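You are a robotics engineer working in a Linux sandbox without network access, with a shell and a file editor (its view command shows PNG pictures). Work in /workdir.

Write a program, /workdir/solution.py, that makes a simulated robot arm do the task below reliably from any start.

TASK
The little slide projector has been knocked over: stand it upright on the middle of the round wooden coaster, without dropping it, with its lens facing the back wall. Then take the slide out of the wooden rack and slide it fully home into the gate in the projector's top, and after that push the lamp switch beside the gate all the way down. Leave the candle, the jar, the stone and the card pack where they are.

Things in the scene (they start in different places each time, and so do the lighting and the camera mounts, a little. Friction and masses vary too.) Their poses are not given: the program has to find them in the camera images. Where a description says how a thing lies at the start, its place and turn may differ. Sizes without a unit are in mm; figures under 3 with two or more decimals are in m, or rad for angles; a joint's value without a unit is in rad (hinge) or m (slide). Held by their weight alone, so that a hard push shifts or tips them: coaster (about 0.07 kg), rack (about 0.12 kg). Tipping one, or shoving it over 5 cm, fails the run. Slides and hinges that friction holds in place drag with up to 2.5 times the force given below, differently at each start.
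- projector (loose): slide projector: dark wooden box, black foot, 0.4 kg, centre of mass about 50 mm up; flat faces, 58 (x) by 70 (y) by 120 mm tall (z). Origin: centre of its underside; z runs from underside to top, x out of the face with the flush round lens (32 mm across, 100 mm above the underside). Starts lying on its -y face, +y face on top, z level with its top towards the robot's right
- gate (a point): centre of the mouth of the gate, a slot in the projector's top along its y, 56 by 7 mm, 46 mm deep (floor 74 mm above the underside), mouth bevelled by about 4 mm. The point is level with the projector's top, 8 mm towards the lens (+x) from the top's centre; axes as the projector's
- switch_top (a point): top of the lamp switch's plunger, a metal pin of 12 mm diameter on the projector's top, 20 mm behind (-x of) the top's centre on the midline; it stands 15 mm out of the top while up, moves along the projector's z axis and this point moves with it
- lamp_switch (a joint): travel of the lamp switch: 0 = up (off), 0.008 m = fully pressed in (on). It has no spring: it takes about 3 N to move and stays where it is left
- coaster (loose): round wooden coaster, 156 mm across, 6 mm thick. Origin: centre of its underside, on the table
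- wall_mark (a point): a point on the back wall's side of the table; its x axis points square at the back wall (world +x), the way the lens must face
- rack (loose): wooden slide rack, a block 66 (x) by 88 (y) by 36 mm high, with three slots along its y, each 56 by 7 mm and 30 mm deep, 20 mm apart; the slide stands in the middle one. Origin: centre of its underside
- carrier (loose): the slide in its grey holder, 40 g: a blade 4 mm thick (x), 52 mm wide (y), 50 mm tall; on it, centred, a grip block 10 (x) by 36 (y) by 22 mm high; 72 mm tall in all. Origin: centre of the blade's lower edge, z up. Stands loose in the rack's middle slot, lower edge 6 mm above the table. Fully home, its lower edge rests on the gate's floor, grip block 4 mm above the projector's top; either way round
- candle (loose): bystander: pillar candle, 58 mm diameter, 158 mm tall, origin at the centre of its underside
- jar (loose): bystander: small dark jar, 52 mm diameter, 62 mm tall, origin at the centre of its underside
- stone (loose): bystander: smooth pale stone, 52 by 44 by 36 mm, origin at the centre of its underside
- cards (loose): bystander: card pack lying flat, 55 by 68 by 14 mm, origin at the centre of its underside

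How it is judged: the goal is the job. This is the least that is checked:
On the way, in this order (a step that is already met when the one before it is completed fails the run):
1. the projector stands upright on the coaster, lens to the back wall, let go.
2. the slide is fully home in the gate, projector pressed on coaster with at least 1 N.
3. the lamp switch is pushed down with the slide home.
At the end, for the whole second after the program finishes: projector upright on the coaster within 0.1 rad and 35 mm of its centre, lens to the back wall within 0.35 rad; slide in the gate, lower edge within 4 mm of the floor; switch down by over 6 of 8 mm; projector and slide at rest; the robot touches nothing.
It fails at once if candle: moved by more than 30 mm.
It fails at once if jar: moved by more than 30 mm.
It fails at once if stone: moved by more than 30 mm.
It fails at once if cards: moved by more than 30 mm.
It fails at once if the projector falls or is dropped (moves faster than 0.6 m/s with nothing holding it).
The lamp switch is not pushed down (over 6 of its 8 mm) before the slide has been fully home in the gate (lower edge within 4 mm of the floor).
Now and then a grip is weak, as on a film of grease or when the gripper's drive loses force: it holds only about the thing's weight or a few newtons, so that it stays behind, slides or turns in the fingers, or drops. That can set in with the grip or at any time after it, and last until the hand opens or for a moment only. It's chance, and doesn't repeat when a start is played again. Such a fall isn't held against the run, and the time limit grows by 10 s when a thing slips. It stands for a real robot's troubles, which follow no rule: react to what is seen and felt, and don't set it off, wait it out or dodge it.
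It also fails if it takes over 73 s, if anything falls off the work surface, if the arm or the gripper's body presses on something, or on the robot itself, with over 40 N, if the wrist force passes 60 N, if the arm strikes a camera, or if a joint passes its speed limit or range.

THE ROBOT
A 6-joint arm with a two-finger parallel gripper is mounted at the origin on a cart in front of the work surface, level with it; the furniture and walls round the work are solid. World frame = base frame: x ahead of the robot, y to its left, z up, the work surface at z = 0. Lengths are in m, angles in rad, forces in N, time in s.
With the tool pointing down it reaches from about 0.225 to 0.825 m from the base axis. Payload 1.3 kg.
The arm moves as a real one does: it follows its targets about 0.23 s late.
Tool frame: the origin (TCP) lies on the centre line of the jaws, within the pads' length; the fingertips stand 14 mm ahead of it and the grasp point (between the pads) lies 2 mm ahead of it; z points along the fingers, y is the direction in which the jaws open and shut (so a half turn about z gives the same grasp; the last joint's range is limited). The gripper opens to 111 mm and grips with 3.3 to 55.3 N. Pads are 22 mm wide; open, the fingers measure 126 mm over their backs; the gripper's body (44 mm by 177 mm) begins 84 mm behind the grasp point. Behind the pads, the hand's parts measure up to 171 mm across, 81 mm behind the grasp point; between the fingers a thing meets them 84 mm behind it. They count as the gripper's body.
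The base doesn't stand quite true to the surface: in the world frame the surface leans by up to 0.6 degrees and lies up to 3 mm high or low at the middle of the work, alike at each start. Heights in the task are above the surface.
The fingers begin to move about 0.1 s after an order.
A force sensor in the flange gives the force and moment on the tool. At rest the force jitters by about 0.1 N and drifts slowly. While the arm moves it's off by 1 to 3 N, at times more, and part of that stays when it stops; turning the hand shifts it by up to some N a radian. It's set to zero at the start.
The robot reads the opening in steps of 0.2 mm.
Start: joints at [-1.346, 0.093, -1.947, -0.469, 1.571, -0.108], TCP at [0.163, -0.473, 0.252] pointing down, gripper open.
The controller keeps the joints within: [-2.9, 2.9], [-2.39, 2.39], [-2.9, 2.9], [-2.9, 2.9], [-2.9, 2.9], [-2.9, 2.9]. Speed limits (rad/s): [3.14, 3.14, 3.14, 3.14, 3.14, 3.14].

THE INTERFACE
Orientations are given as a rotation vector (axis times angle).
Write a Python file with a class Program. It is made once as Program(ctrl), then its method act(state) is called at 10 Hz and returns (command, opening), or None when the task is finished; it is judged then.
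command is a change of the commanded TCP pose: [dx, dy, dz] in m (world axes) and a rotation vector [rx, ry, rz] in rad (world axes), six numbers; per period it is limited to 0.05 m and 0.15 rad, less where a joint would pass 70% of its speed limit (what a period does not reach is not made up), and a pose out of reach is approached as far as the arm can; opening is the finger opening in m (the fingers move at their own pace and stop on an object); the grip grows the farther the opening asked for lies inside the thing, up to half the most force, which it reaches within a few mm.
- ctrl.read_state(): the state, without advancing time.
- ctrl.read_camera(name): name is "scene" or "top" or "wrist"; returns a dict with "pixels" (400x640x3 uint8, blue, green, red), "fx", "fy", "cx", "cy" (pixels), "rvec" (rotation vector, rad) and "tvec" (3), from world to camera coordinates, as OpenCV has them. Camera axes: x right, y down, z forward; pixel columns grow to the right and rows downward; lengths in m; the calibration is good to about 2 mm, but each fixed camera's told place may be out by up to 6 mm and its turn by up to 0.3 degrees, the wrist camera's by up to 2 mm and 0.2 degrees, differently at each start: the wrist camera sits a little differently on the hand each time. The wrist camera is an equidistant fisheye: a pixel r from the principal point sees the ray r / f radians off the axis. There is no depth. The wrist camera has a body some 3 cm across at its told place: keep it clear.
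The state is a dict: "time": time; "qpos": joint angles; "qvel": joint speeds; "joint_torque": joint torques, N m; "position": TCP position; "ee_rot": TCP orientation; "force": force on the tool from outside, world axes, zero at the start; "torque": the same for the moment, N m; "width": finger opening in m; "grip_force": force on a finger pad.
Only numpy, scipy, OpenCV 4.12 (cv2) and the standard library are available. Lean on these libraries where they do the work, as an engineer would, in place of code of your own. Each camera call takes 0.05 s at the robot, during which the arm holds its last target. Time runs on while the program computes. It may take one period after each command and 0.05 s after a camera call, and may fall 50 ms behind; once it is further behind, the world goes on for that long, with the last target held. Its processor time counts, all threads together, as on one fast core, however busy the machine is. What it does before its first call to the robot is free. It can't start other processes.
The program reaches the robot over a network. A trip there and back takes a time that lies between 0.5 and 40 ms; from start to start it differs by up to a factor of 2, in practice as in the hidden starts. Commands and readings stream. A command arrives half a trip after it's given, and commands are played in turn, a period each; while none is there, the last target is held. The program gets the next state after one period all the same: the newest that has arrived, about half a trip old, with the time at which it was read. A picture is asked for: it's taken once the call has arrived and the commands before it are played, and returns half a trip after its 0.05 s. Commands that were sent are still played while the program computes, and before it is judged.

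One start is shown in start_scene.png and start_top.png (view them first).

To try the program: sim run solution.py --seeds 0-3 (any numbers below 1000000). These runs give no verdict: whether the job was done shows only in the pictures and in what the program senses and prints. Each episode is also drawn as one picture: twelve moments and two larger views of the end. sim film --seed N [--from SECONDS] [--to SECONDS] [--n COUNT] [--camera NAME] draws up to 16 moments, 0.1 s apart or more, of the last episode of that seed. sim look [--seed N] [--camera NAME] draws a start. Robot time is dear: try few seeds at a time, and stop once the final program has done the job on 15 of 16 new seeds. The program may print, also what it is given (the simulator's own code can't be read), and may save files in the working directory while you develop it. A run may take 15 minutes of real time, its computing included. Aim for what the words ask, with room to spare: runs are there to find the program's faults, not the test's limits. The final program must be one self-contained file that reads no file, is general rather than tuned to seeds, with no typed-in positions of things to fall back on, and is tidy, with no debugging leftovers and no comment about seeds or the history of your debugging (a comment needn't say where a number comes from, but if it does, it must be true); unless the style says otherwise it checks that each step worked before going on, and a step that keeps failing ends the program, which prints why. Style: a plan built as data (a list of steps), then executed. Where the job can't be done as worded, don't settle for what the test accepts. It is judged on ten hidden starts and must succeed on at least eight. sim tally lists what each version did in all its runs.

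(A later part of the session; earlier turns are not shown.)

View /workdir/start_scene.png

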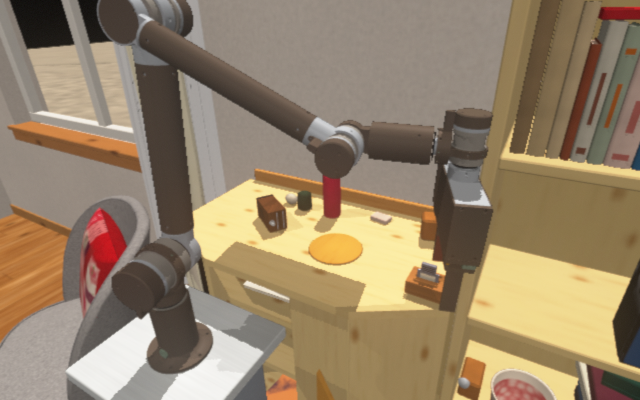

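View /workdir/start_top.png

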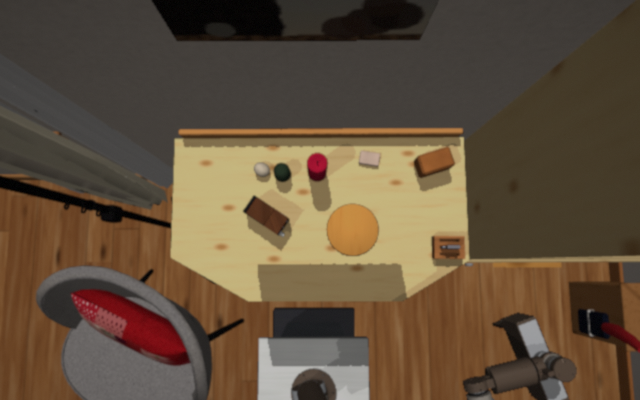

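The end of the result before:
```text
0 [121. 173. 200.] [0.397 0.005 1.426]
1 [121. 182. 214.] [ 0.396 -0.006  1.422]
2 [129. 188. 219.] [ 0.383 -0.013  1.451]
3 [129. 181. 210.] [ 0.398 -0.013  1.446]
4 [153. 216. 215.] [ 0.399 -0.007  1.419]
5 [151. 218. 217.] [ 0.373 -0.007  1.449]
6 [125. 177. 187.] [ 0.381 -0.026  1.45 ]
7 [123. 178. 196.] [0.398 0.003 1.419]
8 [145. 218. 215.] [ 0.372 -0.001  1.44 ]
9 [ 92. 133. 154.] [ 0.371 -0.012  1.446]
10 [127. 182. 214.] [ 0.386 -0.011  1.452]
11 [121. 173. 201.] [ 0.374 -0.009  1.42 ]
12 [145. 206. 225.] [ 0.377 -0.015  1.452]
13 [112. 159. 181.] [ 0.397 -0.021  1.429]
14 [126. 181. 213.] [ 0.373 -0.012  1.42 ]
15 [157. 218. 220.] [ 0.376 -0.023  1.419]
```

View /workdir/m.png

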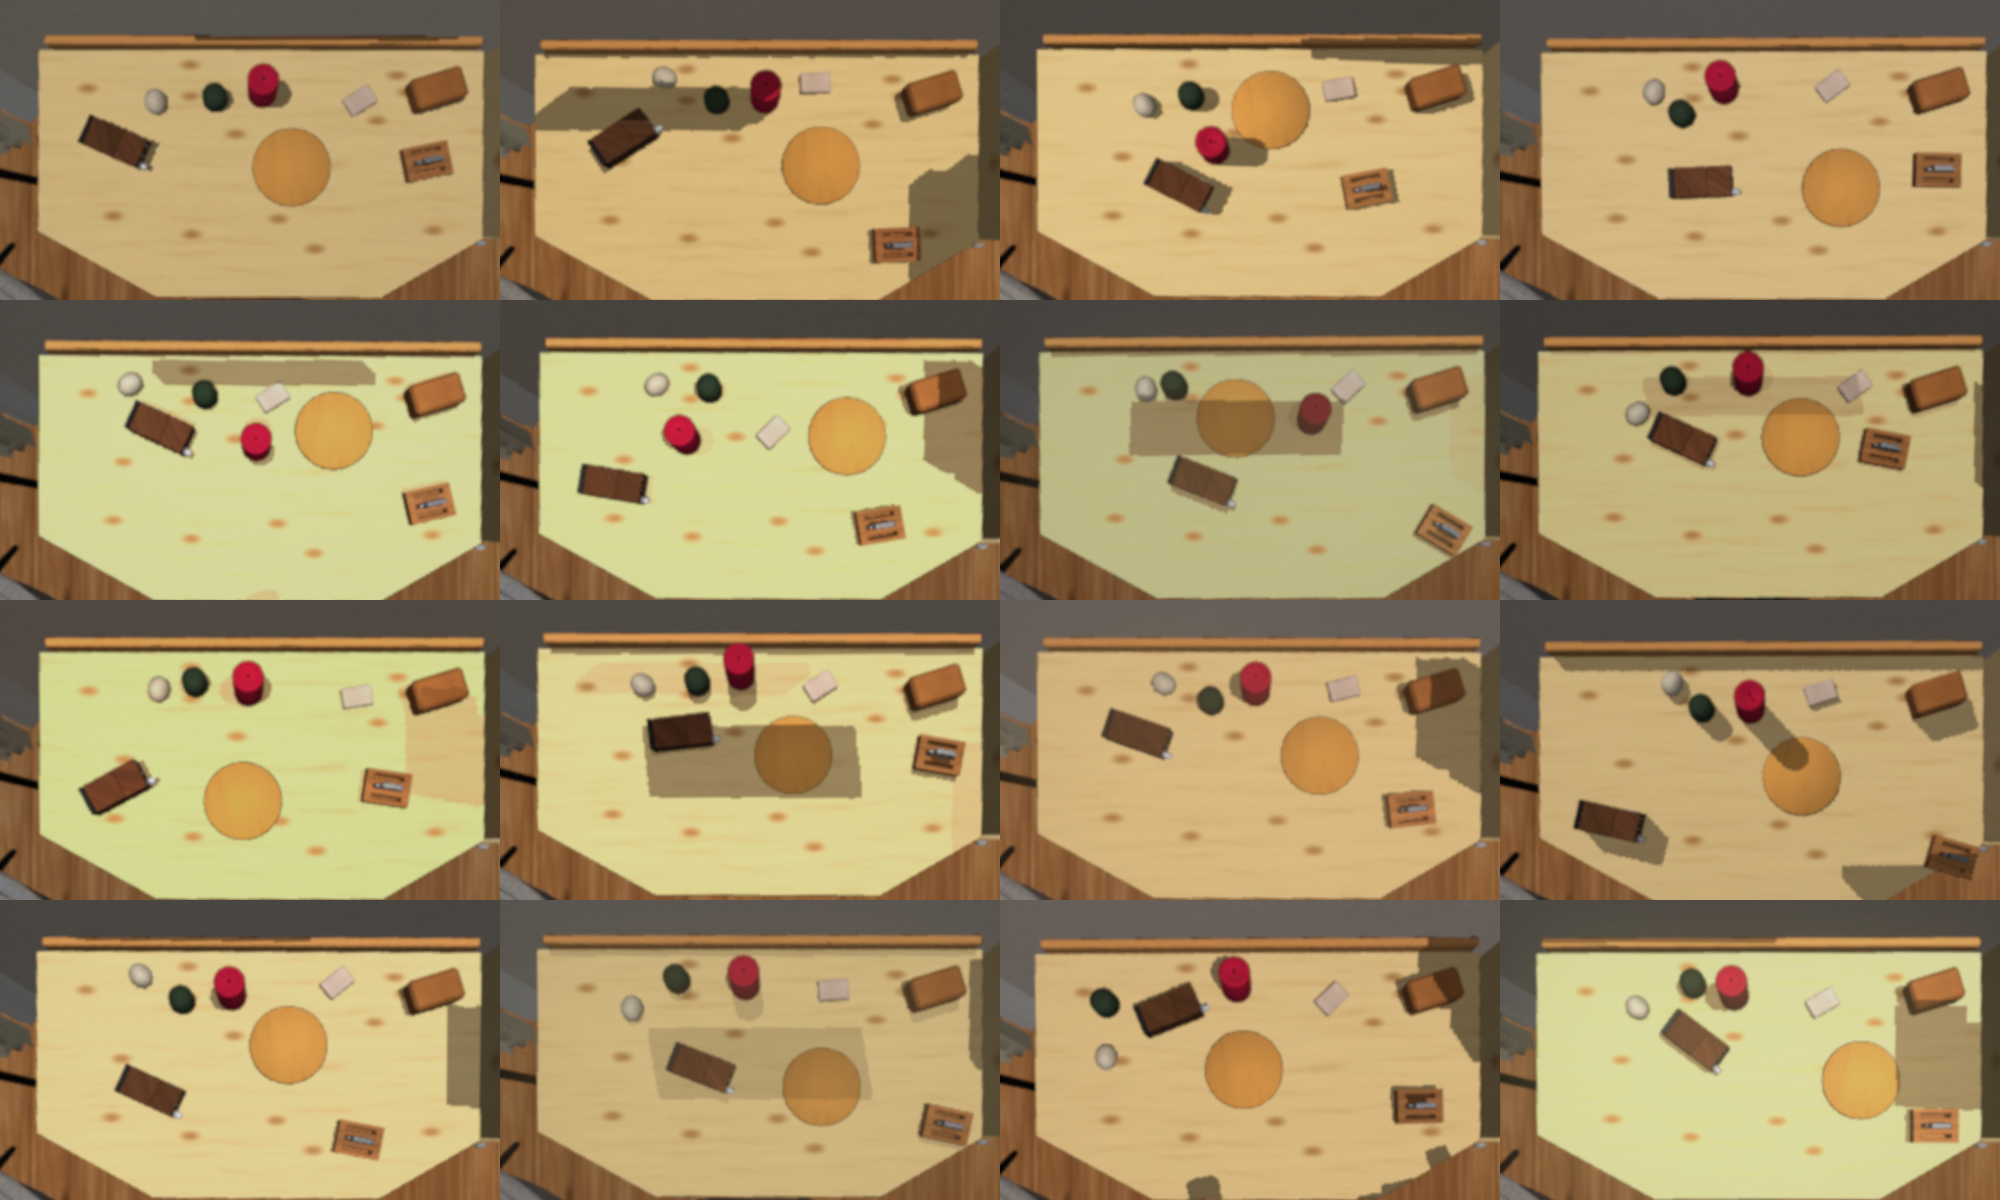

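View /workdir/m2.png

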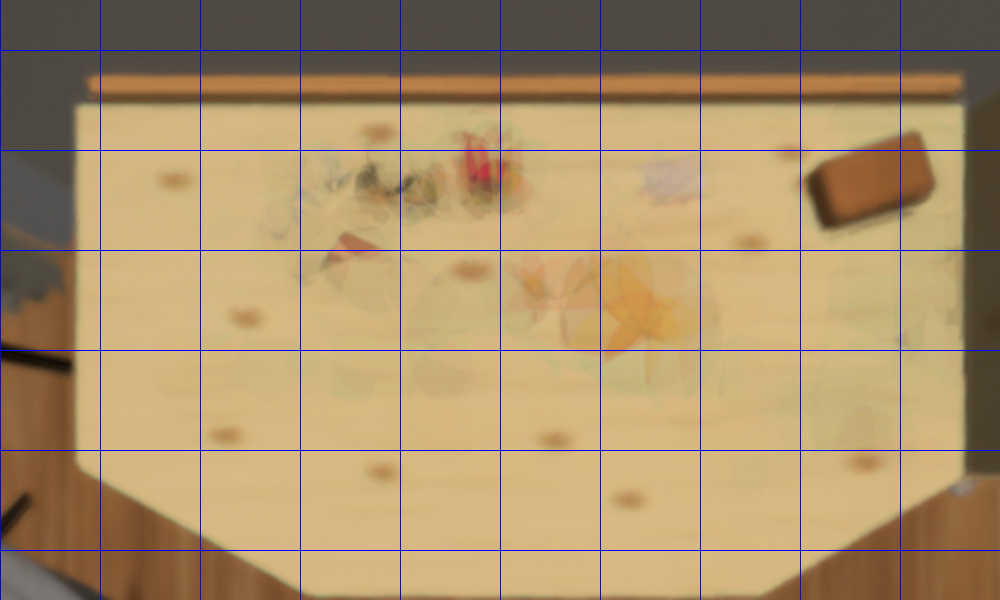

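```bash
cd /workdir; cat > dev/a4.py <<'E'
import pickle,numpy as np,cv2
def maps(im):
    L=np.log(cv2.GaussianBlur(im.astype('f4'),(0,0),.6)+4)
    a=L[...,2]-L[...,1];b=L[...,1]-L[...,0]
    f=lambda v:cv2.applyColorMap(np.clip(v*255,0,255).astype('uint8'),cv2.COLORMAP_TURBO)
    return [im,f((a+.2)/1.0),f((b+.2)/1.0),f((L[...,1]-3)/2.5)]
rows=[]
for i in (1,6,8,9,11,15):
    c,st=pickle.load(open(f'data/s{i}.pkl','rb'))
    rows.append(np.hstack([cv2.resize(m,(480,250)) for m in maps(c['top']['pixels'][115:295,155:500])]))
log,ims=pickle.load(open('data/probe.pkl','rb'));w=[c['pixels'] for n,c,s in ims if n=='wrist']
for k in (3,4,6): rows.append(np.hstack([cv2.resize(m,(480,300)) for m in maps(w[k])]))
cv2.imwrite('m.png',np.vstack(rows))
E
python3 dev/a4.py
```

View /workdir/m.png

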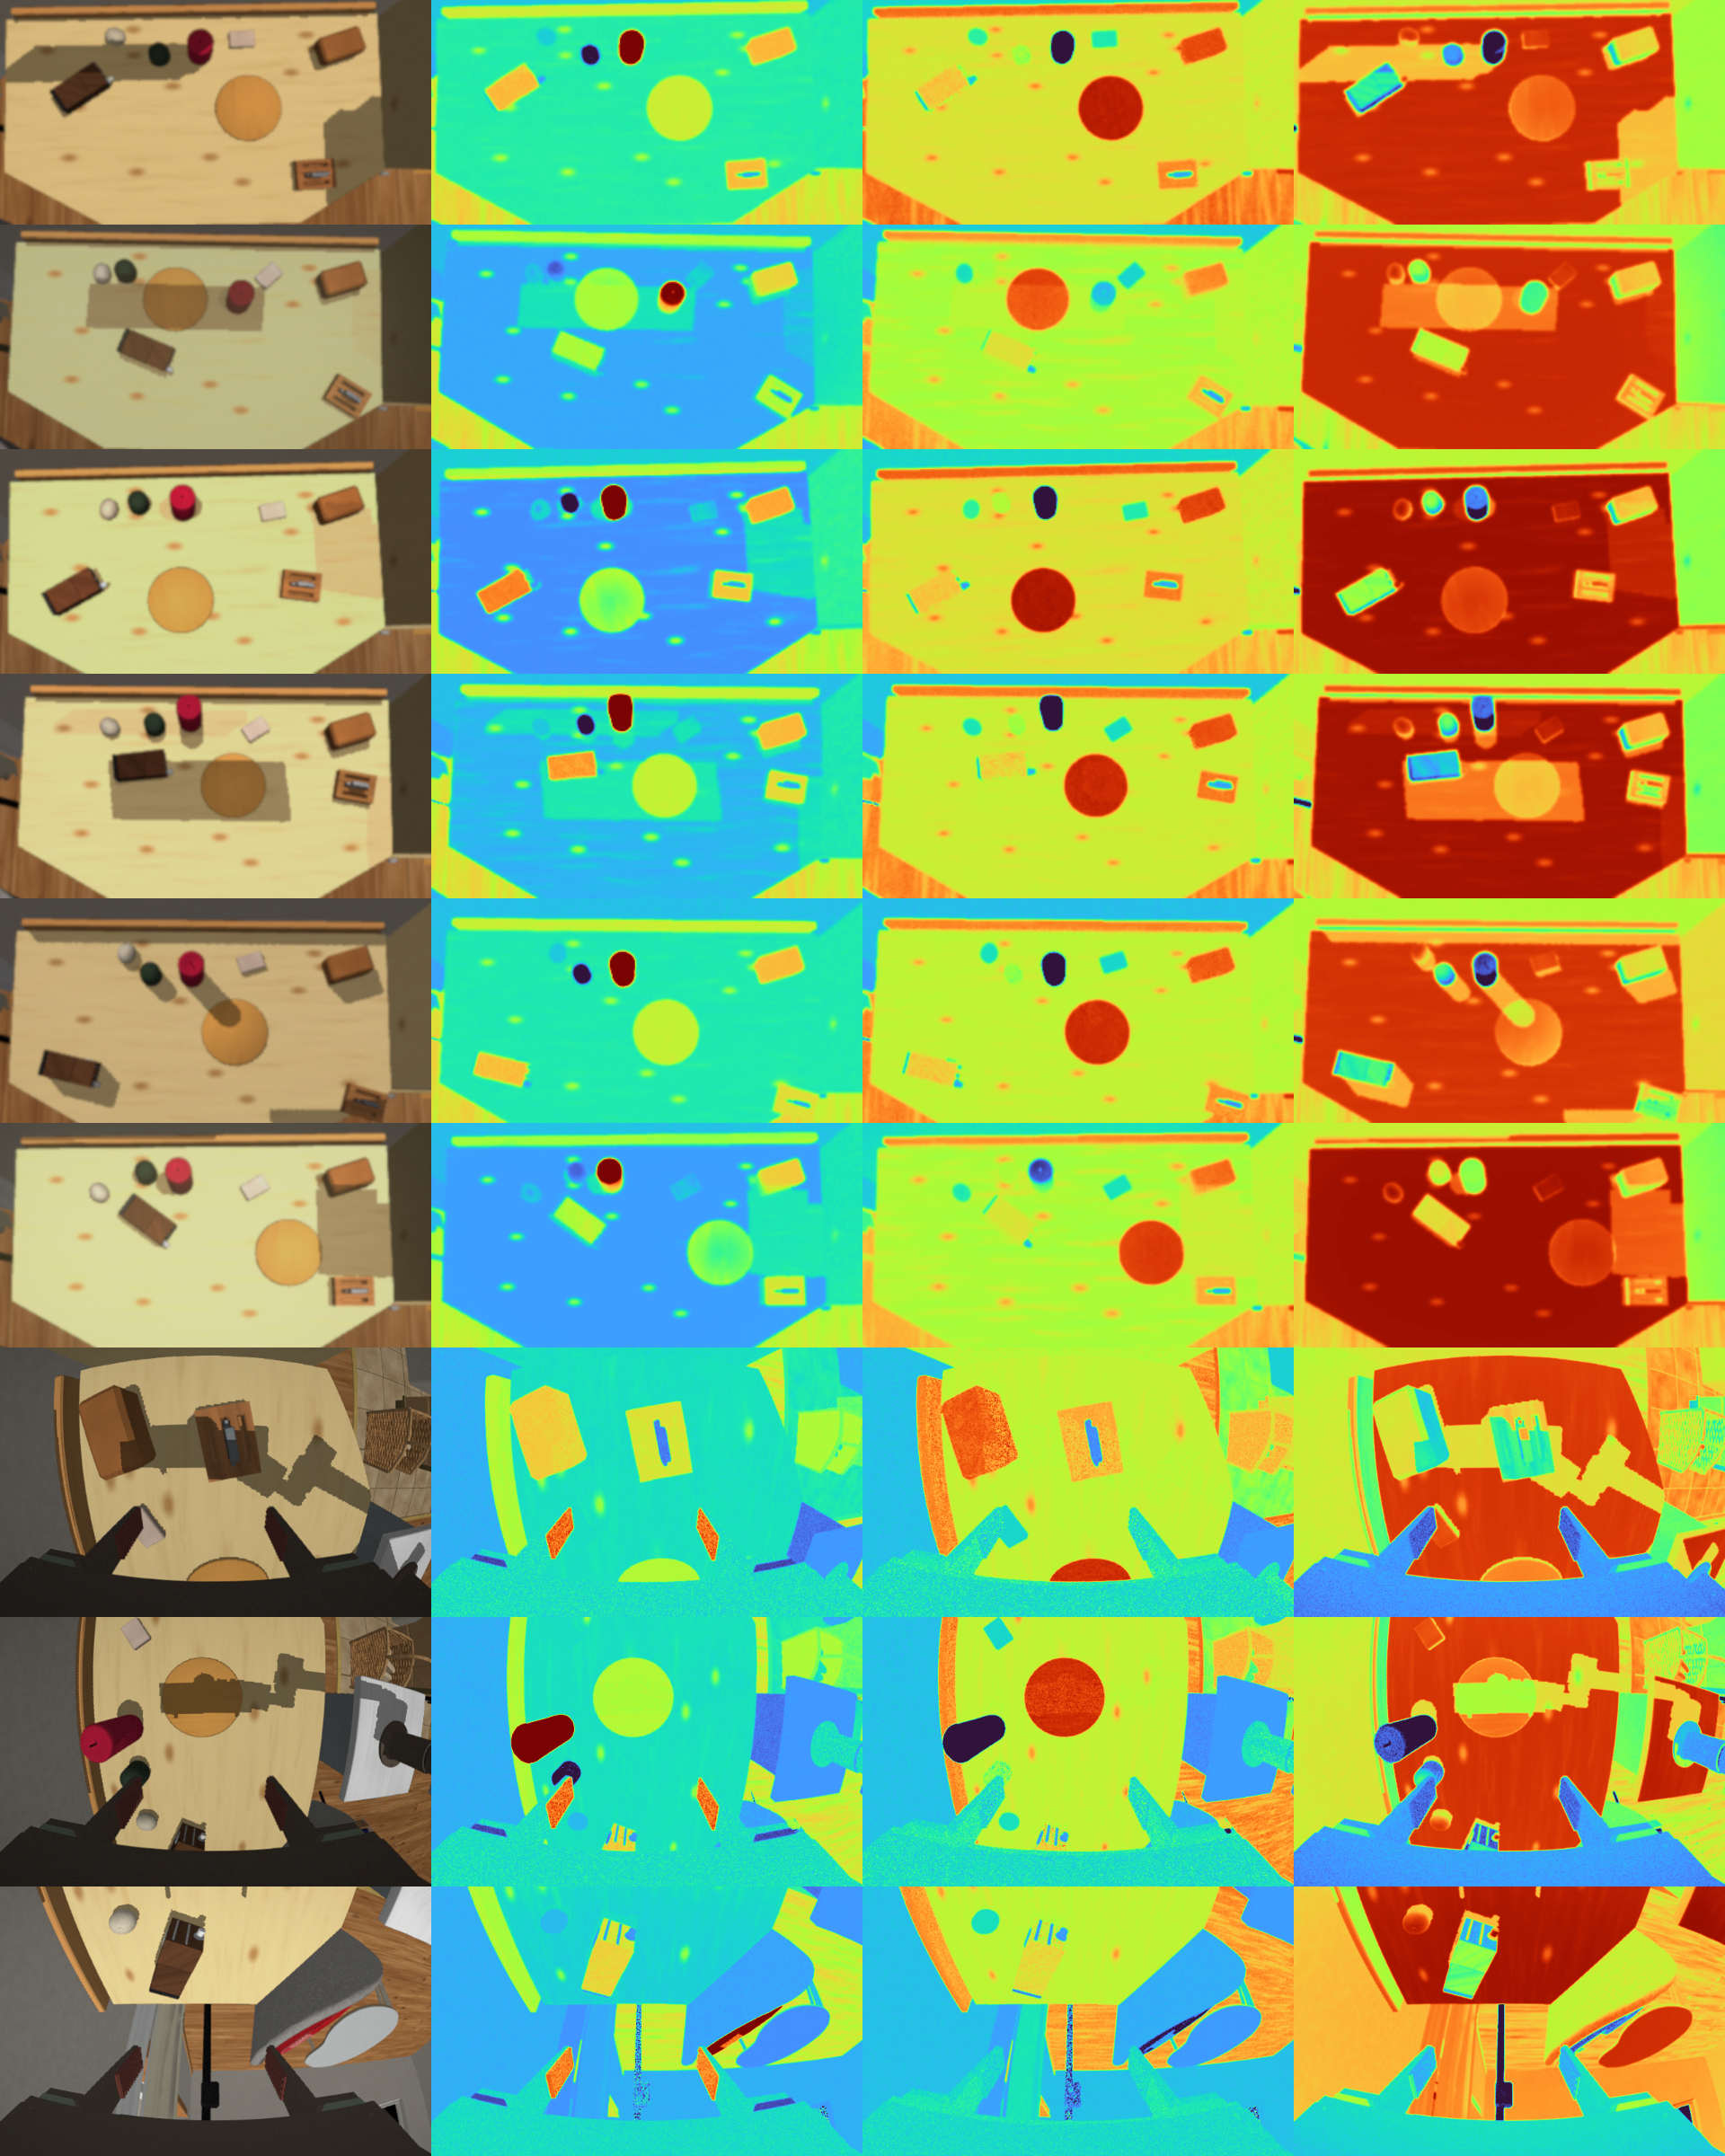

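```bash
cd /workdir; cat > dev/a5.py <<'E'
import pickle,numpy as np,cv2
from scipy.spatial.transform import Rotation as Rot
np.set_printoptions(precision=4,suppress=True,linewidth=170)
log,ims=pickle.load(open('data/probe.pkl','rb'));w=[(c,s) for n,c,s in ims if n=='wrist']
def ray(c,u,v):
    x,y=(u-c['cx'])/c['fx'],(v-c['cy'])/c['fy'];r=np.hypot(x,y);R=Rot.from_rotvec(c['rvec']).inv()
    return -R.apply(c['tvec']),R.apply([x*np.sin(r)/r,y*np.sin(r)/r,np.cos(r)])
def hit(c,u,v,z): o,d=ray(c,u,v);return o+d*(z-o[2])/d[2]
P=np.array([hit(w[6][0],185+x/4-.4,20+(y-640)/4-.4,.07) for x,y in[(240,875),(465,945),(320,1228),(147,1180)]]);print(P,P.mean(0),np.linalg.norm(P-np.roll(P,1,0),axis=1))
P=np.array([hit(w[5][0],225+(x-640)/4-.4,135+(y)/4-.4,.07) for x,y in[(1168,188),(957,612),(745,525)]]);print(P,(P[0]+P[2])/2,np.arctan2(*(P[0]-P[1])[1::-1]))
P=np.array([hit(w[3][0],260+x/4-.4,60+(y)/4-.4,.036) for x,y in[(115,138),(441,80),(511,500),(200,562)]]);print(P,P.mean(0),np.arctan2(*(P[1]-P[2])[1::-1]),np.linalg.norm(P-np.roll(P,1,0),axis=1))
print(hit(w[4][0],299,118,.006))
E
python3 dev/a5.py
```

```text
[[0.5592 0.1989 0.07  ]
 [0.5059 0.2221 0.07  ]
 [0.5548 0.3291 0.07  ]
 [0.6058 0.3055 0.07  ]] [0.5564 0.2639 0.07  ] [0.1163 0.0581 0.1177 0.0562]
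[[0.5061 0.2224 0.07  ]
 [0.5544 0.3293 0.07  ]
 [0.6059 0.3055 0.07  ]] [0.556  0.2639 0.07  ] -1.9950703777887628
[[ 0.5627 -0.381   0.036 ]
 [ 0.4973 -0.3937  0.036 ]
 [ 0.4803 -0.3067  0.036 ]
 [ 0.546  -0.2932  0.036 ]] [ 0.5216 -0.3437  0.036 ] -1.3787386045228898 [0.0894 0.0667 0.0886 0.067 ]
[ 0.5122 -0.0813  0.006 ]
```

```bash
cd /workdir; cat > dev/probe2.py <<'E'
import numpy as np, pickle, cv2
from scipy.spatial.transform import Rotation as Rot
np.set_printoptions(precision=2,suppress=True,linewidth=170)
Z=lambda a:Rot.from_euler('z',a); X=lambda a:Rot.from_euler('x',a)
Rd=Rot.from_matrix([[0,-1,0],[-1,0,0],[0,0,-1]]); Rf=Z(np.pi)*Rd
class Program:
    def __init__(s,ctrl):
        s.c=ctrl; s.log=[]; s.ims=[]; s.g=s.run(); s.w=0.11
    def snap(s,tag,names=('wrist','scene','top')):
        s.ims.append((tag,{n:s.c.read_camera(n) for n in names},s.c.read_state()))
        print(tag,(s.st['position']-s.p)*1000,s.st['force'],s.st['width'],s.st['grip_force'])
        pickle.dump((s.log,s.ims),open('/workdir/data/probe2.pkl','wb'))
    def wait(s,n):
        for i in range(n): yield np.zeros(6),s.w
    def move(s,p,R,T,n2=6):
        n=int(T*10); dp=np.array(p)-s.p; dr=(R*s.R.inv()).as_rotvec()
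        u=np.linspace(0,1,n+1); u=u*u*(3-2*u)
        for d in np.diff(u): yield np.r_[dp*d,dr*d],s.w
        s.p=np.array(p,float); s.R=R
        yield from s.wait(n2)
    def touch(s,dist,F,v=.001):
        f0=s.st['force'].copy();out=[]
        for i in range(int(dist/v)):
            f=s.st['force']-f0;out.append((s.p[2]*1000,s.st['position'][2]*1000,*f))
            if f[2]>F:break
            s.p[2]-=v; yield np.r_[0,0,-v,0,0,0],s.w
        for i in range(4):
            yield from s.wait(1);out.append((s.p[2]*1000,s.st['position'][2]*1000,*(s.st['force']-f0)))
        print('touch',s.st['position']*1000);print(np.array(out[-12:]))
    def run(s):
        s.p=np.array([0.163,-0.473,0.252]); s.R=Z(np.pi/2-1.346+.108)*Z(-np.pi/2)*Z(np.pi/2)*Rd
        s.w=0
        yield from s.move([.36,-.22,.1],Rd,2,0)
        yield from s.move([.36,-.22,.024],Rd,1)
        yield from s.touch(.02,4)
        yield from s.move([.36,-.22,.06],Rd,.6,0)
        yield from s.move([.68,-.13,.06],Rd,1.5,0)
        yield from s.move([.68,-.13,.024],Rd,.7)
        yield from s.touch(.02,4)
        yield from s.move([.6,-.13,.06],Rd,.8,0)
        yield from s.move([.38,.22,.06],Rd,1.8,0)
        yield from s.move([.38,.22,.024],Rd,.7)
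        yield from s.touch(.02,4)
        yield from s.move([.38,.22,.14],Rd,.8,0);s.w=.09
        R=Z(-.424)*X(np.pi/4)*Rd; g=np.array([.556,.264,.035])+.005*np.array([np.cos(-1.995),np.sin(-1.995),0])
        yield from s.move(g+[0,0,.08],R,2);s.snap('pregrasp')
        yield from s.move(g,R,1.2);s.w=.04
        for i in range(7): yield from s.wait(1);print(s.st['width'],s.st['grip_force'],s.st['force'])
        s.snap('grasped')
        yield from s.move(g+[0,0,.06],R,1);s.snap('lifted')
        R=X(-np.pi/4)*Rd; c=np.array([.512,-.081,.071])
        yield from s.move(c+[0,0,.025],R,2.5);s.snap('hover')
        yield from s.move(c+[0,0,.008],R,.5)
        yield from s.touch(.016,7);s.w=.09
        yield from s.wait(5)
        yield from s.move(c+[0,0,.1],R,1);s.snap('released')
        yield from s.move([.52,-.04,.2],Rd,1.5);s.snap('above');s.w=.06
        yield from s.move([.52,-.2,.2],Z(-1.5)*Rd,1.5,0)
        R=Z(.192)*Rf;k=np.array([.5216,-.3437,.072])
        yield from s.move(k+[0,0,.07],R,1.8);s.snap('rack');s.w=.03
        yield from s.move(k,R,1.);s.w=0
        yield from s.wait(5);s.snap('slidegrasp')
        yield from s.move(k+[0,0,.06],R,1);s.snap('slidelift')
        yield from s.move([.52,-.25,.215],Rf,1,0)
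        yield from s.move([.52,-.12,.215],Rf,1);s.snap('slideback')
        yield from s.move([.52,-.081,.202],Rf,1);s.snap('slidehover')
        yield from s.touch(.07,4,.0015);s.snap('in');s.w=.018
        yield from s.wait(4)
        yield from s.move([.52,-.081,.21],Rf,1);s.snap('out');s.w=0
        yield from s.move([.492,-.081,.162],Rf,1.2);s.snap('sw')
        yield from s.touch(.022,10);s.snap('pressed')
        yield from s.move([.492,-.10,.2],Rf,1);s.snap('end')
    def act(s,st):
        s.st=st
        r=next(s.g,None); s.log.append((st,r)); return r
E
python3 -c "
from scipy.spatial.transform import Rotation as Rot;import numpy as np
Rd=Rot.from_matrix([[0,-1,0],[-1,0,0],[0,0,-1]]);print((Rot.from_euler('z',np.pi/2-1.346+.108)*Rd).as_matrix())"
sim run dev/probe2.py --seeds 0
```

```text
[[ 0.3266872  -0.94513252  0.        ]
 [-0.94513252 -0.3266872  -0.        ]
 [ 0.          0.         -1.        ]]
seed 0: stopped at 37.19 s: the arm or the gripper's body pressed on something with over 40 N (gripper body/arm wrist3 on bookcase_1_c0) (37.19 s)
  peaks (forces smoothed over 0.04 s; joint_speed as a share of its limit): {'wrist_N': 45.27, 'joint_speed': 0.55}
  printed:
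    touch [ 360.46 -219.36   17.17]
    [[21.   23.62  0.28 -0.24 -0.15]
     [20.   22.74  0.23  0.19  0.19]
     [19.   21.77  0.27  0.13 -0.04]
     [18.   20.79  0.19 -0.29 -0.04]
     [17.   19.79  0.31 -0.17 -0.21]
     [16.   18.8   0.2  -0.35 -0.28]
     [15.   17.79  0.32 -0.14 -0.23]
     [14.   17.3  -2.14  1.98  6.12]
     [14.   17.22 -6.22  4.8  14.9 ]
     [14.   17.18 -8.01  6.16 19.27]
     [14.   17.18 -8.49  6.85 20.56]
     [14.   17.17 -8.67  6.75 21.37]]
    touch [ 681.78 -129.55   17.56]
    [[20.   22.75  0.51  0.37 -0.28]
     [19.   21.77  0.1   0.43 -0.13]
     [18.   20.78  0.11  0.22  0.13]
     [17.   19.79 -0.25  0.28 -0.05]
     [16.   18.8   0.11 -0.03  0.01]
     [15.   17.79  0.55  0.32 -0.26]
     [14.   17.65 -0.77  1.01  1.07]
     [13.   17.58 -6.16  2.12  9.94]
     [13.   17.54 -7.1   2.22  9.59]
     [13.   17.56 -4.78  1.12  8.21]
     [13.   17.56 -5.96  1.89  8.82]
     [13.   17.56 -6.74  1.41 10.02]]
    touch [380.29 220.5   14.61]
    [[ 18.    20.79   0.11   0.01   0.13]
     [ 17.    19.79   0.31   0.09   0.17]
     [ 16.    18.8    0.14   0.2   -0.23]
     [ 15.    17.81   0.14   0.2   -0.07]
     [ 14.    16.8    0.18   0.03   0.09]
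     [ 13.    15.8    0.17  -0.04   0.44]
     [ 12.    14.8    0.31   0.22   0.23]
     [ 11.    14.7   -5.64  -1.94  11.11]
     [ 11.    14.64  -8.91  -3.33  17.83]
     [ 11.    14.62 -11.23  -4.28  22.01]
     [ 11.    14.61 -11.95  -4.98  23.41]
     [ 11.    14.61 -12.16  -5.07  23.7 ]]
    pregrasp [0.47 0.24 0.59] [ 4.43 -4.61  5.33] 0.090036 0.0
    0.090036 0.0 [ 4.37 -4.43  5.65]
    0.082533 0.0 [ 4.41 -4.23  5.76]
    0.06771 0.0 [ 4.51 -4.18  5.64]
    0.057828000000000004 27.629833405371755 [ 4.58 -4.62  6.01]
    0.057828000000000004 27.63020657468587 [ 4.9  -4.26  5.43]
    0.057828000000000004 27.629663151456043 [ 4.56 -4.46  5.22]
    0.057828000000000004 27.62947884039022 [ 4.92 -4.64  5.49]
    grasped [0.66 0.11 0.48] [ 4.92 -4.64  5.49] 0.057828000000000004 27.62947884039022
    lifted [0.31 0.34 0.26] [ 4.29 -4.32  0.36] 0.057828000000000004 27.628490044735372
    hover [0.39 1.13 0.16] [ 2.51 -3.33 -9.38] 0.057828000000000004 27.628862229175866
    touch [515.05 -81.32  72.44]
    [[73.   75.8   0.62 -0.06 -0.4 ]
     [72.   74.82  0.38  0.27 -0.58]
     [71.   73.81  0.26  0.08 -0.68]
     [70.   72.81  0.34 -0.14 -0.34]
     [69.   72.36  0.08 -0.11  0.68]
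     [68.   72.27 -0.34 -0.02  2.73]
     [67.   72.25 -0.74  0.23  4.48]
     [66.   72.26 -1.27  0.34  7.49]
     [66.   72.28 -2.04  0.3  10.34]
     [66.   72.33 -2.18  0.96 10.65]
     [66.   72.42 -1.66  0.26 10.05]
     [66.   72.44 -1.54  0.44 10.67]]
    released [-0.12 -0.5  -0.03] [ 2.58 -3.47 -5.17] 0.090036 0.0
    above [0.28 0.46 0.45] [ 2.77 -1.03 -0.19] 0.090036 0.0
seed 0 drawn, picture: /workdir/pics/film_18_0.png
1 run
```

```bash
cd /workdir; python3 - <<'E'
s=open('dev/probe2.py').read()
a=s.index("        s.w=0\n");b=s.index("        R=Z(-.424)")
s=s[:a]+"        s.w=.09\n        yield from s.move([.4,-.1,.22],Rd,1.6,0)\n        yield from s.move([.48,.2,.16],Rd,1.4,0)\n"+s[b:]
s=s.replace("Z(-1.5)*Rd,1.5,0","Z(1.7)*Rd,1.9,0").replace("s.touch(.016,7)","s.touch(.016,5)")
open('dev/probe2.py','w').write(s)
E
sim run dev/probe2.py --seeds 0 | tail -60; python3 - <<'E'
import pickle,cv2,numpy as np
log,ims=pickle.load(open('/workdir/data/probe2.pkl','rb'))
w=[cv2.putText((255*(c['wrist']['pixels']/255.)**.75).astype('uint8'),t,(5,390),0,.8,(255,255,255),2) for t,c,s in ims]
while len(w)%3:w.append(w[0]*0)
cv2.imwrite('/workdir/m.png',np.vstack([np.hstack(w[i:i+3]) for i in range(0,len(w),3)]))
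E
```

View /workdir/m.png

```text
    0.057828000000000004 27.627121114055626 [ 4.6  -5.35  6.52]
    0.057828000000000004 27.628218378522433 [ 5.23 -4.44  5.52]
    0.057828000000000004 27.649630182422698 [ 5.17 -4.73  5.07]
    0.057828000000000004 27.649746746756136 [ 5.17 -4.72  4.98]
    grasped [0.56 0.34 0.54] [ 5.17 -4.72  4.98] 0.057828000000000004 27.649746746756136
    lifted [0.25 0.48 0.26] [ 4.83 -4.76  0.66] 0.057828000000000004 27.649868986336514
    hover [0.38 1.12 0.16] [ 2.19 -3.13 -9.28] 0.057828000000000004 27.64990263618529
    touch [514.55 -81.4   72.13]
    [[74.   76.78  0.03 -0.32  0.04]
     [73.   75.8  -0.13  0.21 -0.07]
     [72.   74.8  -0.2   0.06 -0.14]
     [71.   73.81 -0.33 -0.09 -0.17]
     [70.   72.82  0.34  0.13 -0.15]
     [69.   72.26  0.09  0.39  1.04]
     [68.   72.17 -0.86  0.79  2.88]
     [67.   72.12 -1.11  1.21  5.02]
     [67.   72.13 -1.73  0.73  7.61]
     [67.   72.14 -2.64  0.8   9.83]
     [67.   72.14 -2.6   0.99 10.89]
     [67.   72.13 -2.95  0.77 11.31]]
    released [-0.08 -0.31 -0.04] [ 2.19 -3.92 -5.16] 0.090036 0.0
    above [0.28 0.46 0.45] [ 2.76 -1.01 -0.31] 0.090036 0.0
    rack [0.15 0.4  0.86] [ -4.43 -15.73  -0.11] 0.060024 0.0
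    slidegrasp [0.41 0.47 0.54] [ -4.04 -16.09   0.43] 0.009882 27.63838827610016
    slidelift [0.26 0.5  0.25] [ -4.15 -16.18  -1.15] 0.009882 27.63860911130905
    slideback [0.39 0.51 0.47] [ -5.66 -15.32  -0.3 ] 0.009882 27.63864040374756
    slidehover [0.37 0.37 2.09] [ -5.44 -15.7   -0.19] 0.009882 27.638823688030243
    touch [523.23 -81.14 144.84]
    [[149.5  153.37   0.73   0.36   0.49]
     [148.   151.89   0.82   0.68   0.4 ]
     [146.5  150.38   0.54   0.61   0.6 ]
     [145.   148.89   0.57   0.68   0.36]
     [143.5  147.41   0.56   0.22   0.15]
     [142.   145.91   1.01  -0.04   0.54]
     [140.5  144.89  -0.43   1.04   2.63]
     [139.   144.86  -1.57   0.66   6.53]
     [139.   144.85  -2.12   0.99   8.87]
     [139.   144.83  -4.3    1.52  12.11]
     [139.   144.84  -4.86   2.    13.33]
     [139.   144.84  -4.85   1.88  13.13]]
    in [ 3.23 -0.14  5.84] [-10.29 -13.81  12.94] 0.009882 27.662429809570312
    out [0.24 0.56 0.22] [ -6.1  -14.85  -0.38] 0.017934 0.0
    sw [0.41 0.45 0.57] [ -5.53 -15.04   0.63] 0.000549 0.0
    touch [496.9  -81.72 149.63]
    [[149.   153.81  -2.75   0.65   5.63]
     [148.   152.83  -2.86   0.48   5.84]
     [147.   151.85  -3.28   0.59   5.3 ]
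     [146.   150.84  -2.9    0.9    5.56]
     [145.   149.84  -2.54   0.7    5.54]
     [144.   149.7   -3.33   0.71   8.19]
     [143.   149.7   -4.08   0.5    9.51]
     [142.   149.67  -4.4    0.5   11.27]
     [142.   149.64  -4.87   1.19  12.72]
     [142.   149.62  -5.04   0.83  13.67]
     [142.   149.63  -4.99   0.77  13.96]
     [142.   149.63  -5.26   1.15  14.09]]
    pressed [ 4.9  -0.72  7.63] [-10.79 -13.89  14.72] 0.000549 7.443191246129572
    end [ 0.02 -0.69  0.3 ] [ -5.86 -14.72   0.  ] 0.000549 0.0
seed 0 drawn, picture: /workdir/pics/film_19_0.png
1 run
```

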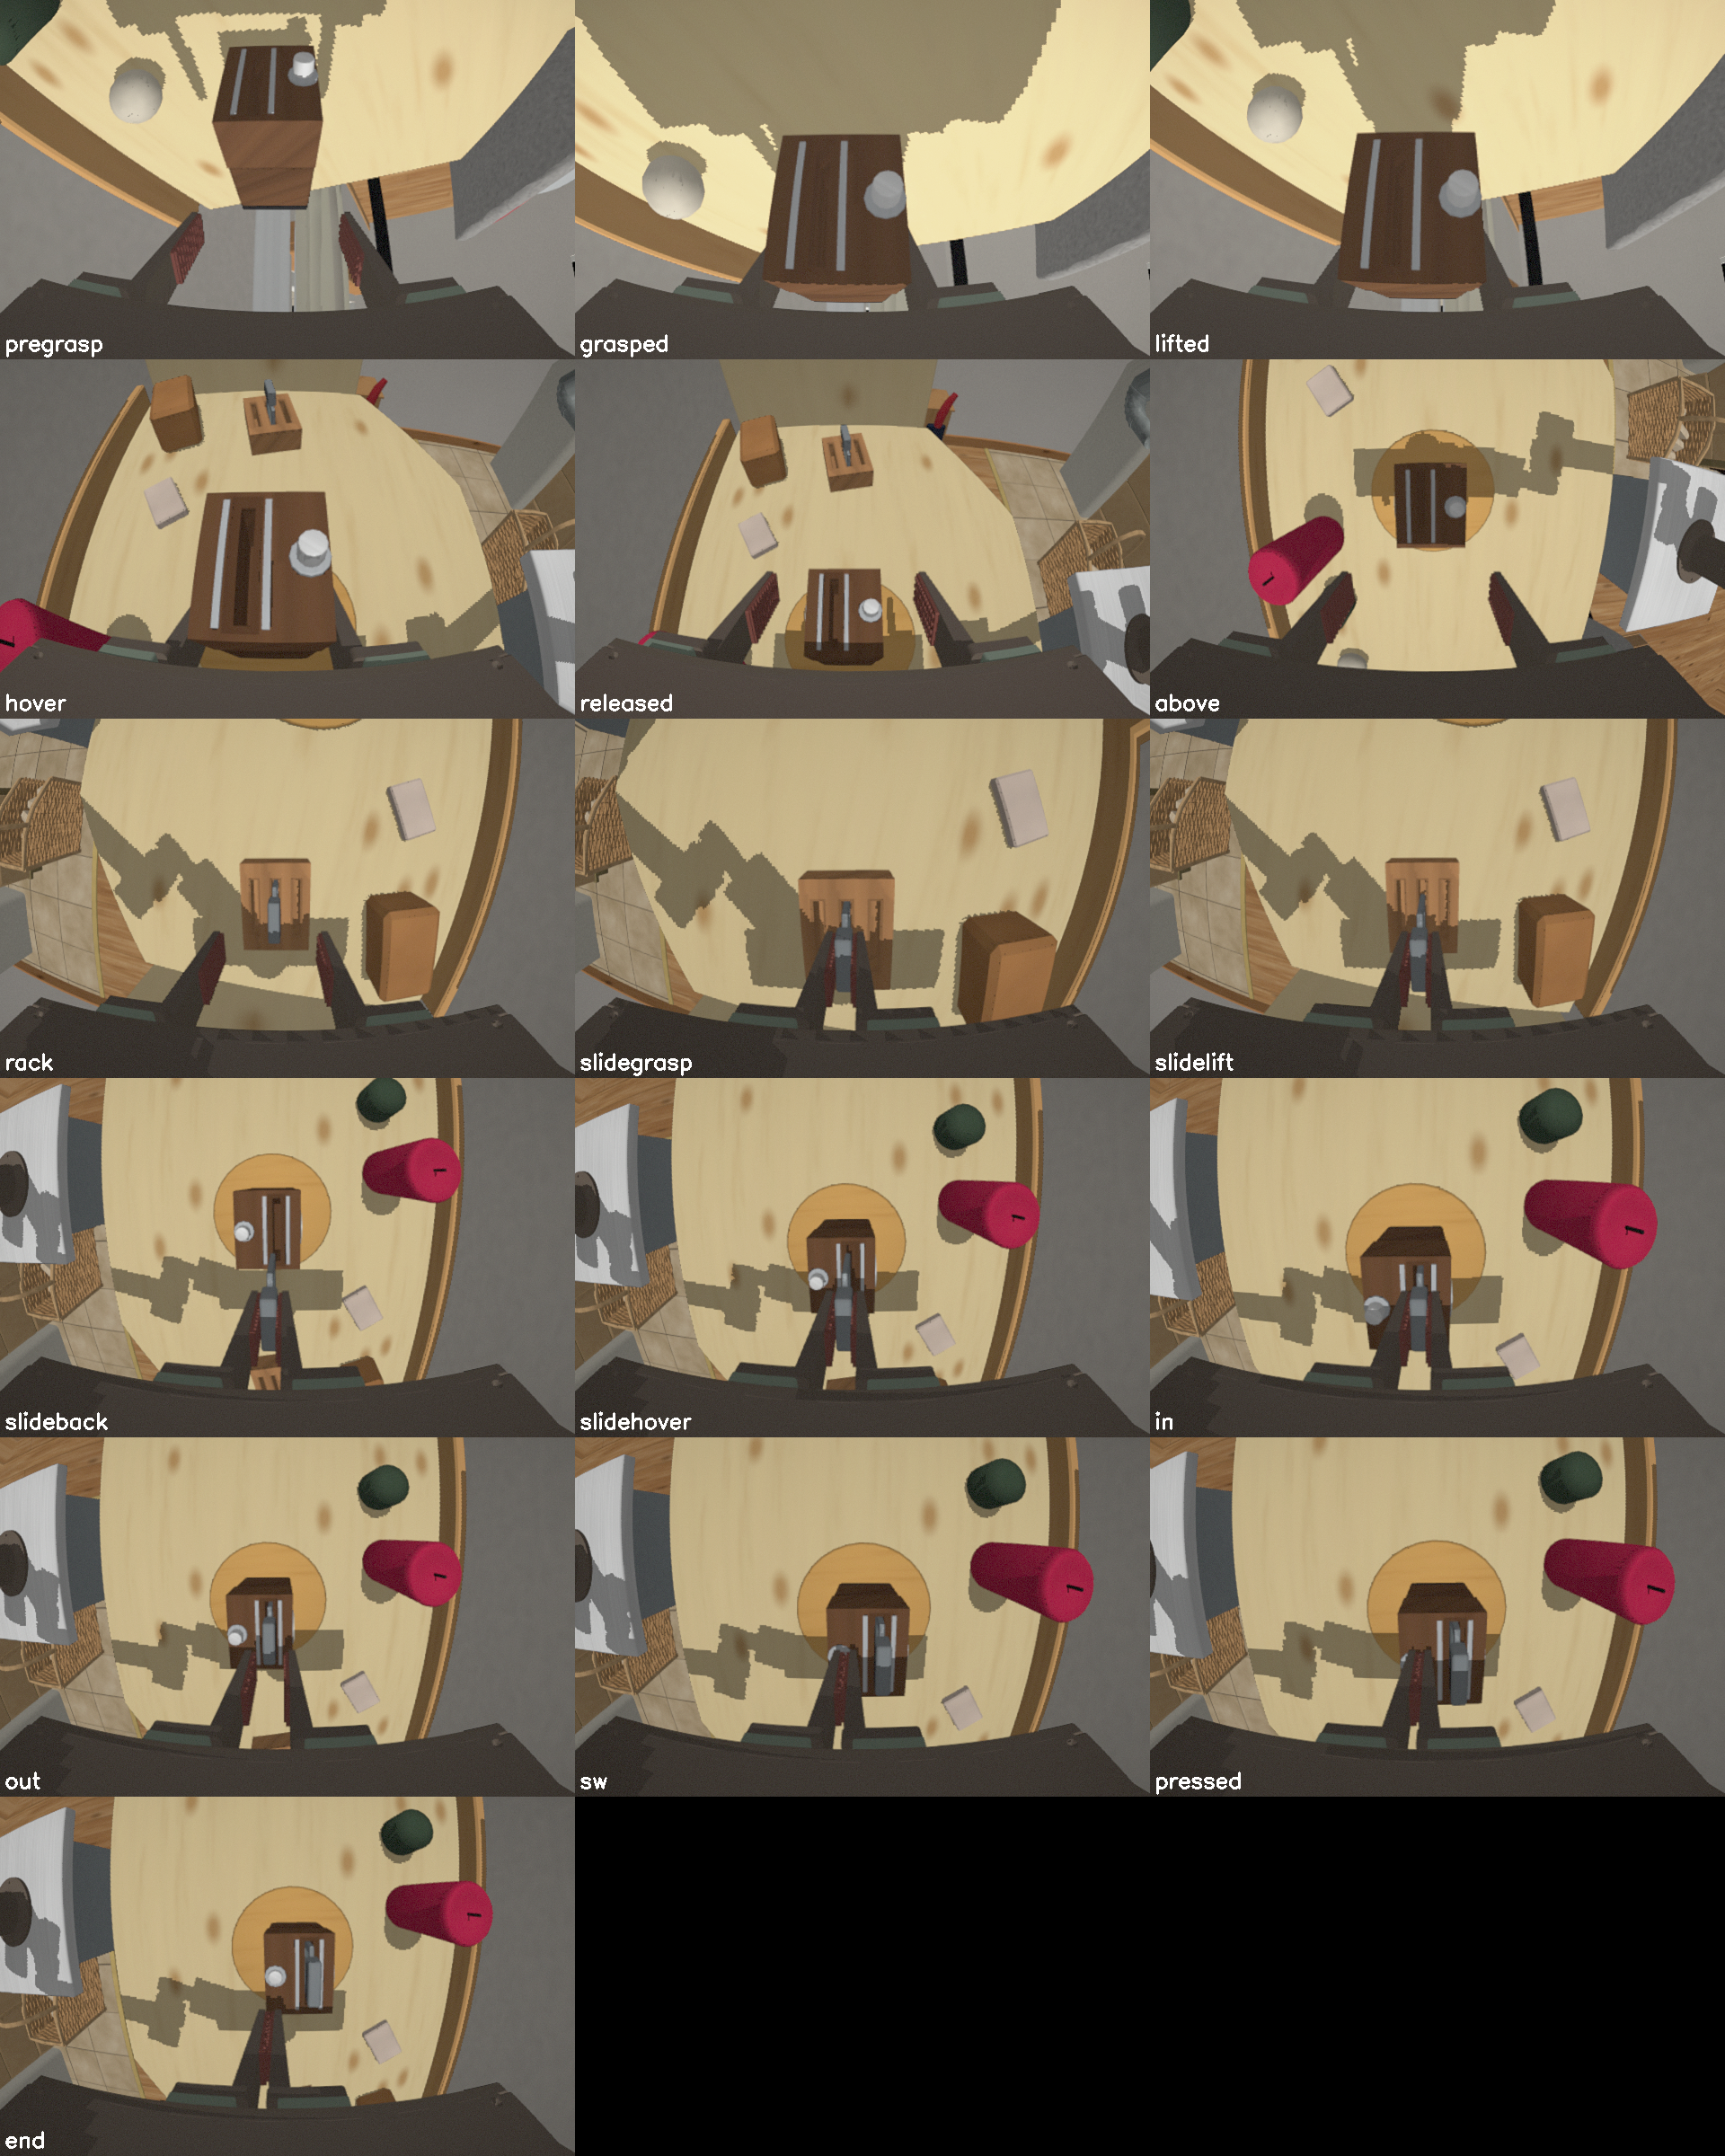

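```bash
cd /workdir; cat > dev/a6.py <<'E'
import pickle,numpy as np,cv2
from scipy.spatial.transform import Rotation as Rot
log,ims=pickle.load(open('data/probe2.pkl','rb'));D={t:(c,s) for t,c,s in ims}
def plane(c,o,u,v,n=640,s=.00015):
    U,V=np.meshgrid((np.arange(n)-n/2)*s,(np.arange(n)-n/2)*s)
    P=Rot.from_rotvec(c['rvec']).apply(o+U.reshape(-1,1)*u+V.reshape(-1,1)*v)+c['tvec']
    r=np.hypot(P[:,0],P[:,1]);k=np.arctan2(r,P[:,2])/r
    a=cv2.remap(c['pixels'],(c['fx']*P[:,0]*k+c['cx']).reshape(n,n).astype('f4'),(c['fy']*P[:,1]*k+c['cy']).reshape(n,n).astype('f4'),cv2.INTER_CUBIC)
    a=(255*(a/255.)**.6).astype('uint8')
    for k in np.arange(-15,16)*.01/s+n/2:
        for j in np.arange(-15,16)*.01/s+n/2: cv2.circle(a,(int(round(k)),int(round(j))),1,(255,0,0),-1)
    cv2.circle(a,(n//2,n//2),3,(0,255,0),-1)
    return a
e=np.eye(3);o=[]
o.append(plane(D['slideback'][0]['wrist'],np.array([.5135,-.081,.129]),e[0],-e[1]))
o.append(plane(D['hover'][0]['wrist'],D['hover'][1]['position']+[0,0,.0565],e[0],-e[1]))
z=lambda im,x,y:(255*(cv2.resize(im[y:y+160,x:x+160],None,fx=4,fy=4,interpolation=cv2.INTER_CUBIC)/255.)**.6).astype('uint8')
o.append(z(D['slideback'][0]['wrist']['pixels'],220,170))
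o.append(z(D['out'][0]['wrist']['pixels'],220,140))
c,s=D['above'];R=Rot.from_rotvec(s['ee_rot']).as_matrix()
o.append(plane(c['wrist'],s['position']+R@[.011,0,-.04],R[:,1],-R[:,2],s=.0003))
o.append(cv2.resize(D['slideback'][0]['scene']['pixels'][130:290,270:430],None,fx=4,fy=4,interpolation=cv2.INTER_CUBIC))
cv2.imwrite('m.png',np.vstack([np.hstack(o[:3]),np.hstack(o[3:])]))
E
python3 dev/a6.py
```

View /workdir/m.png

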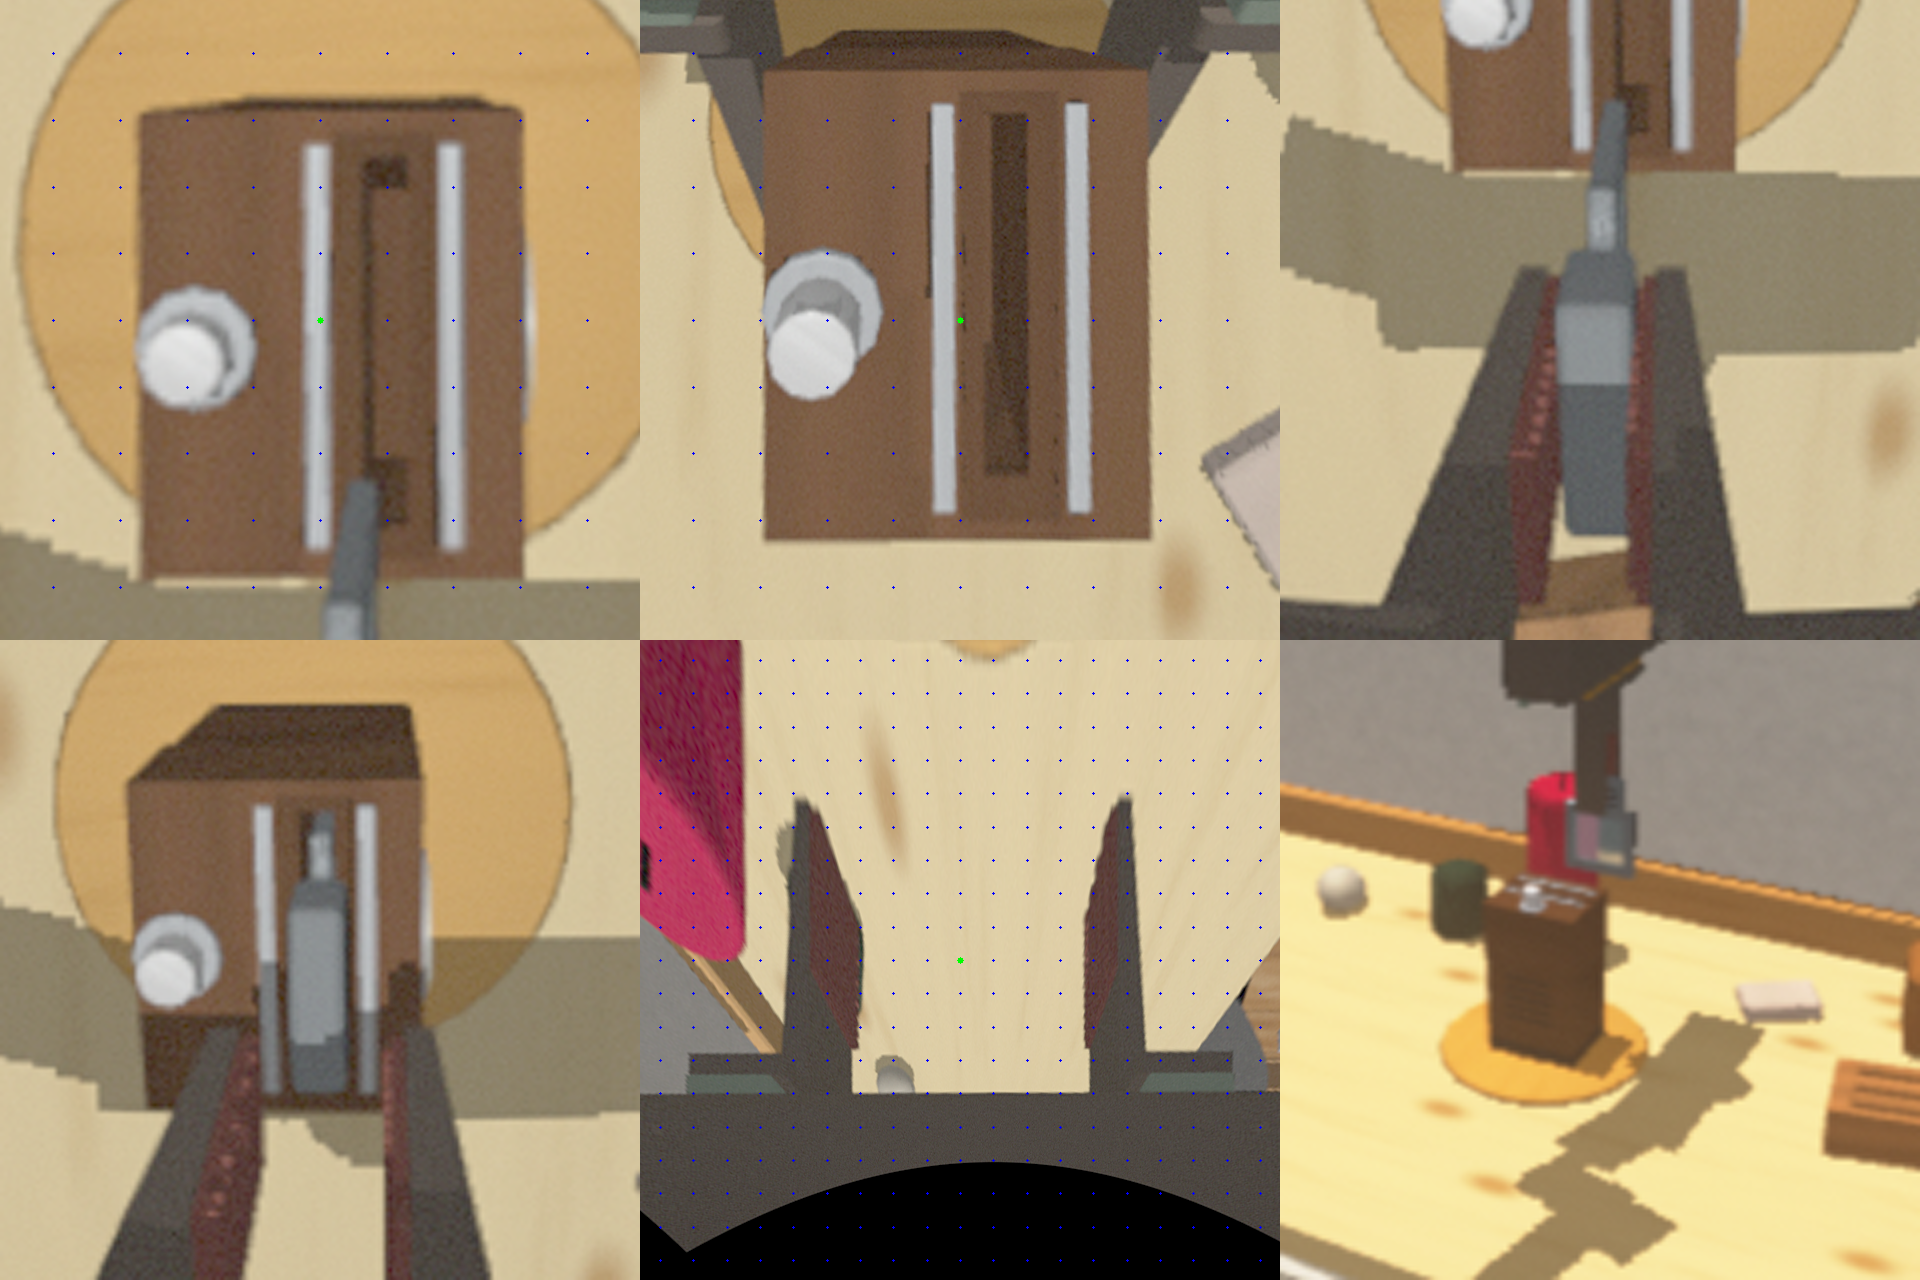

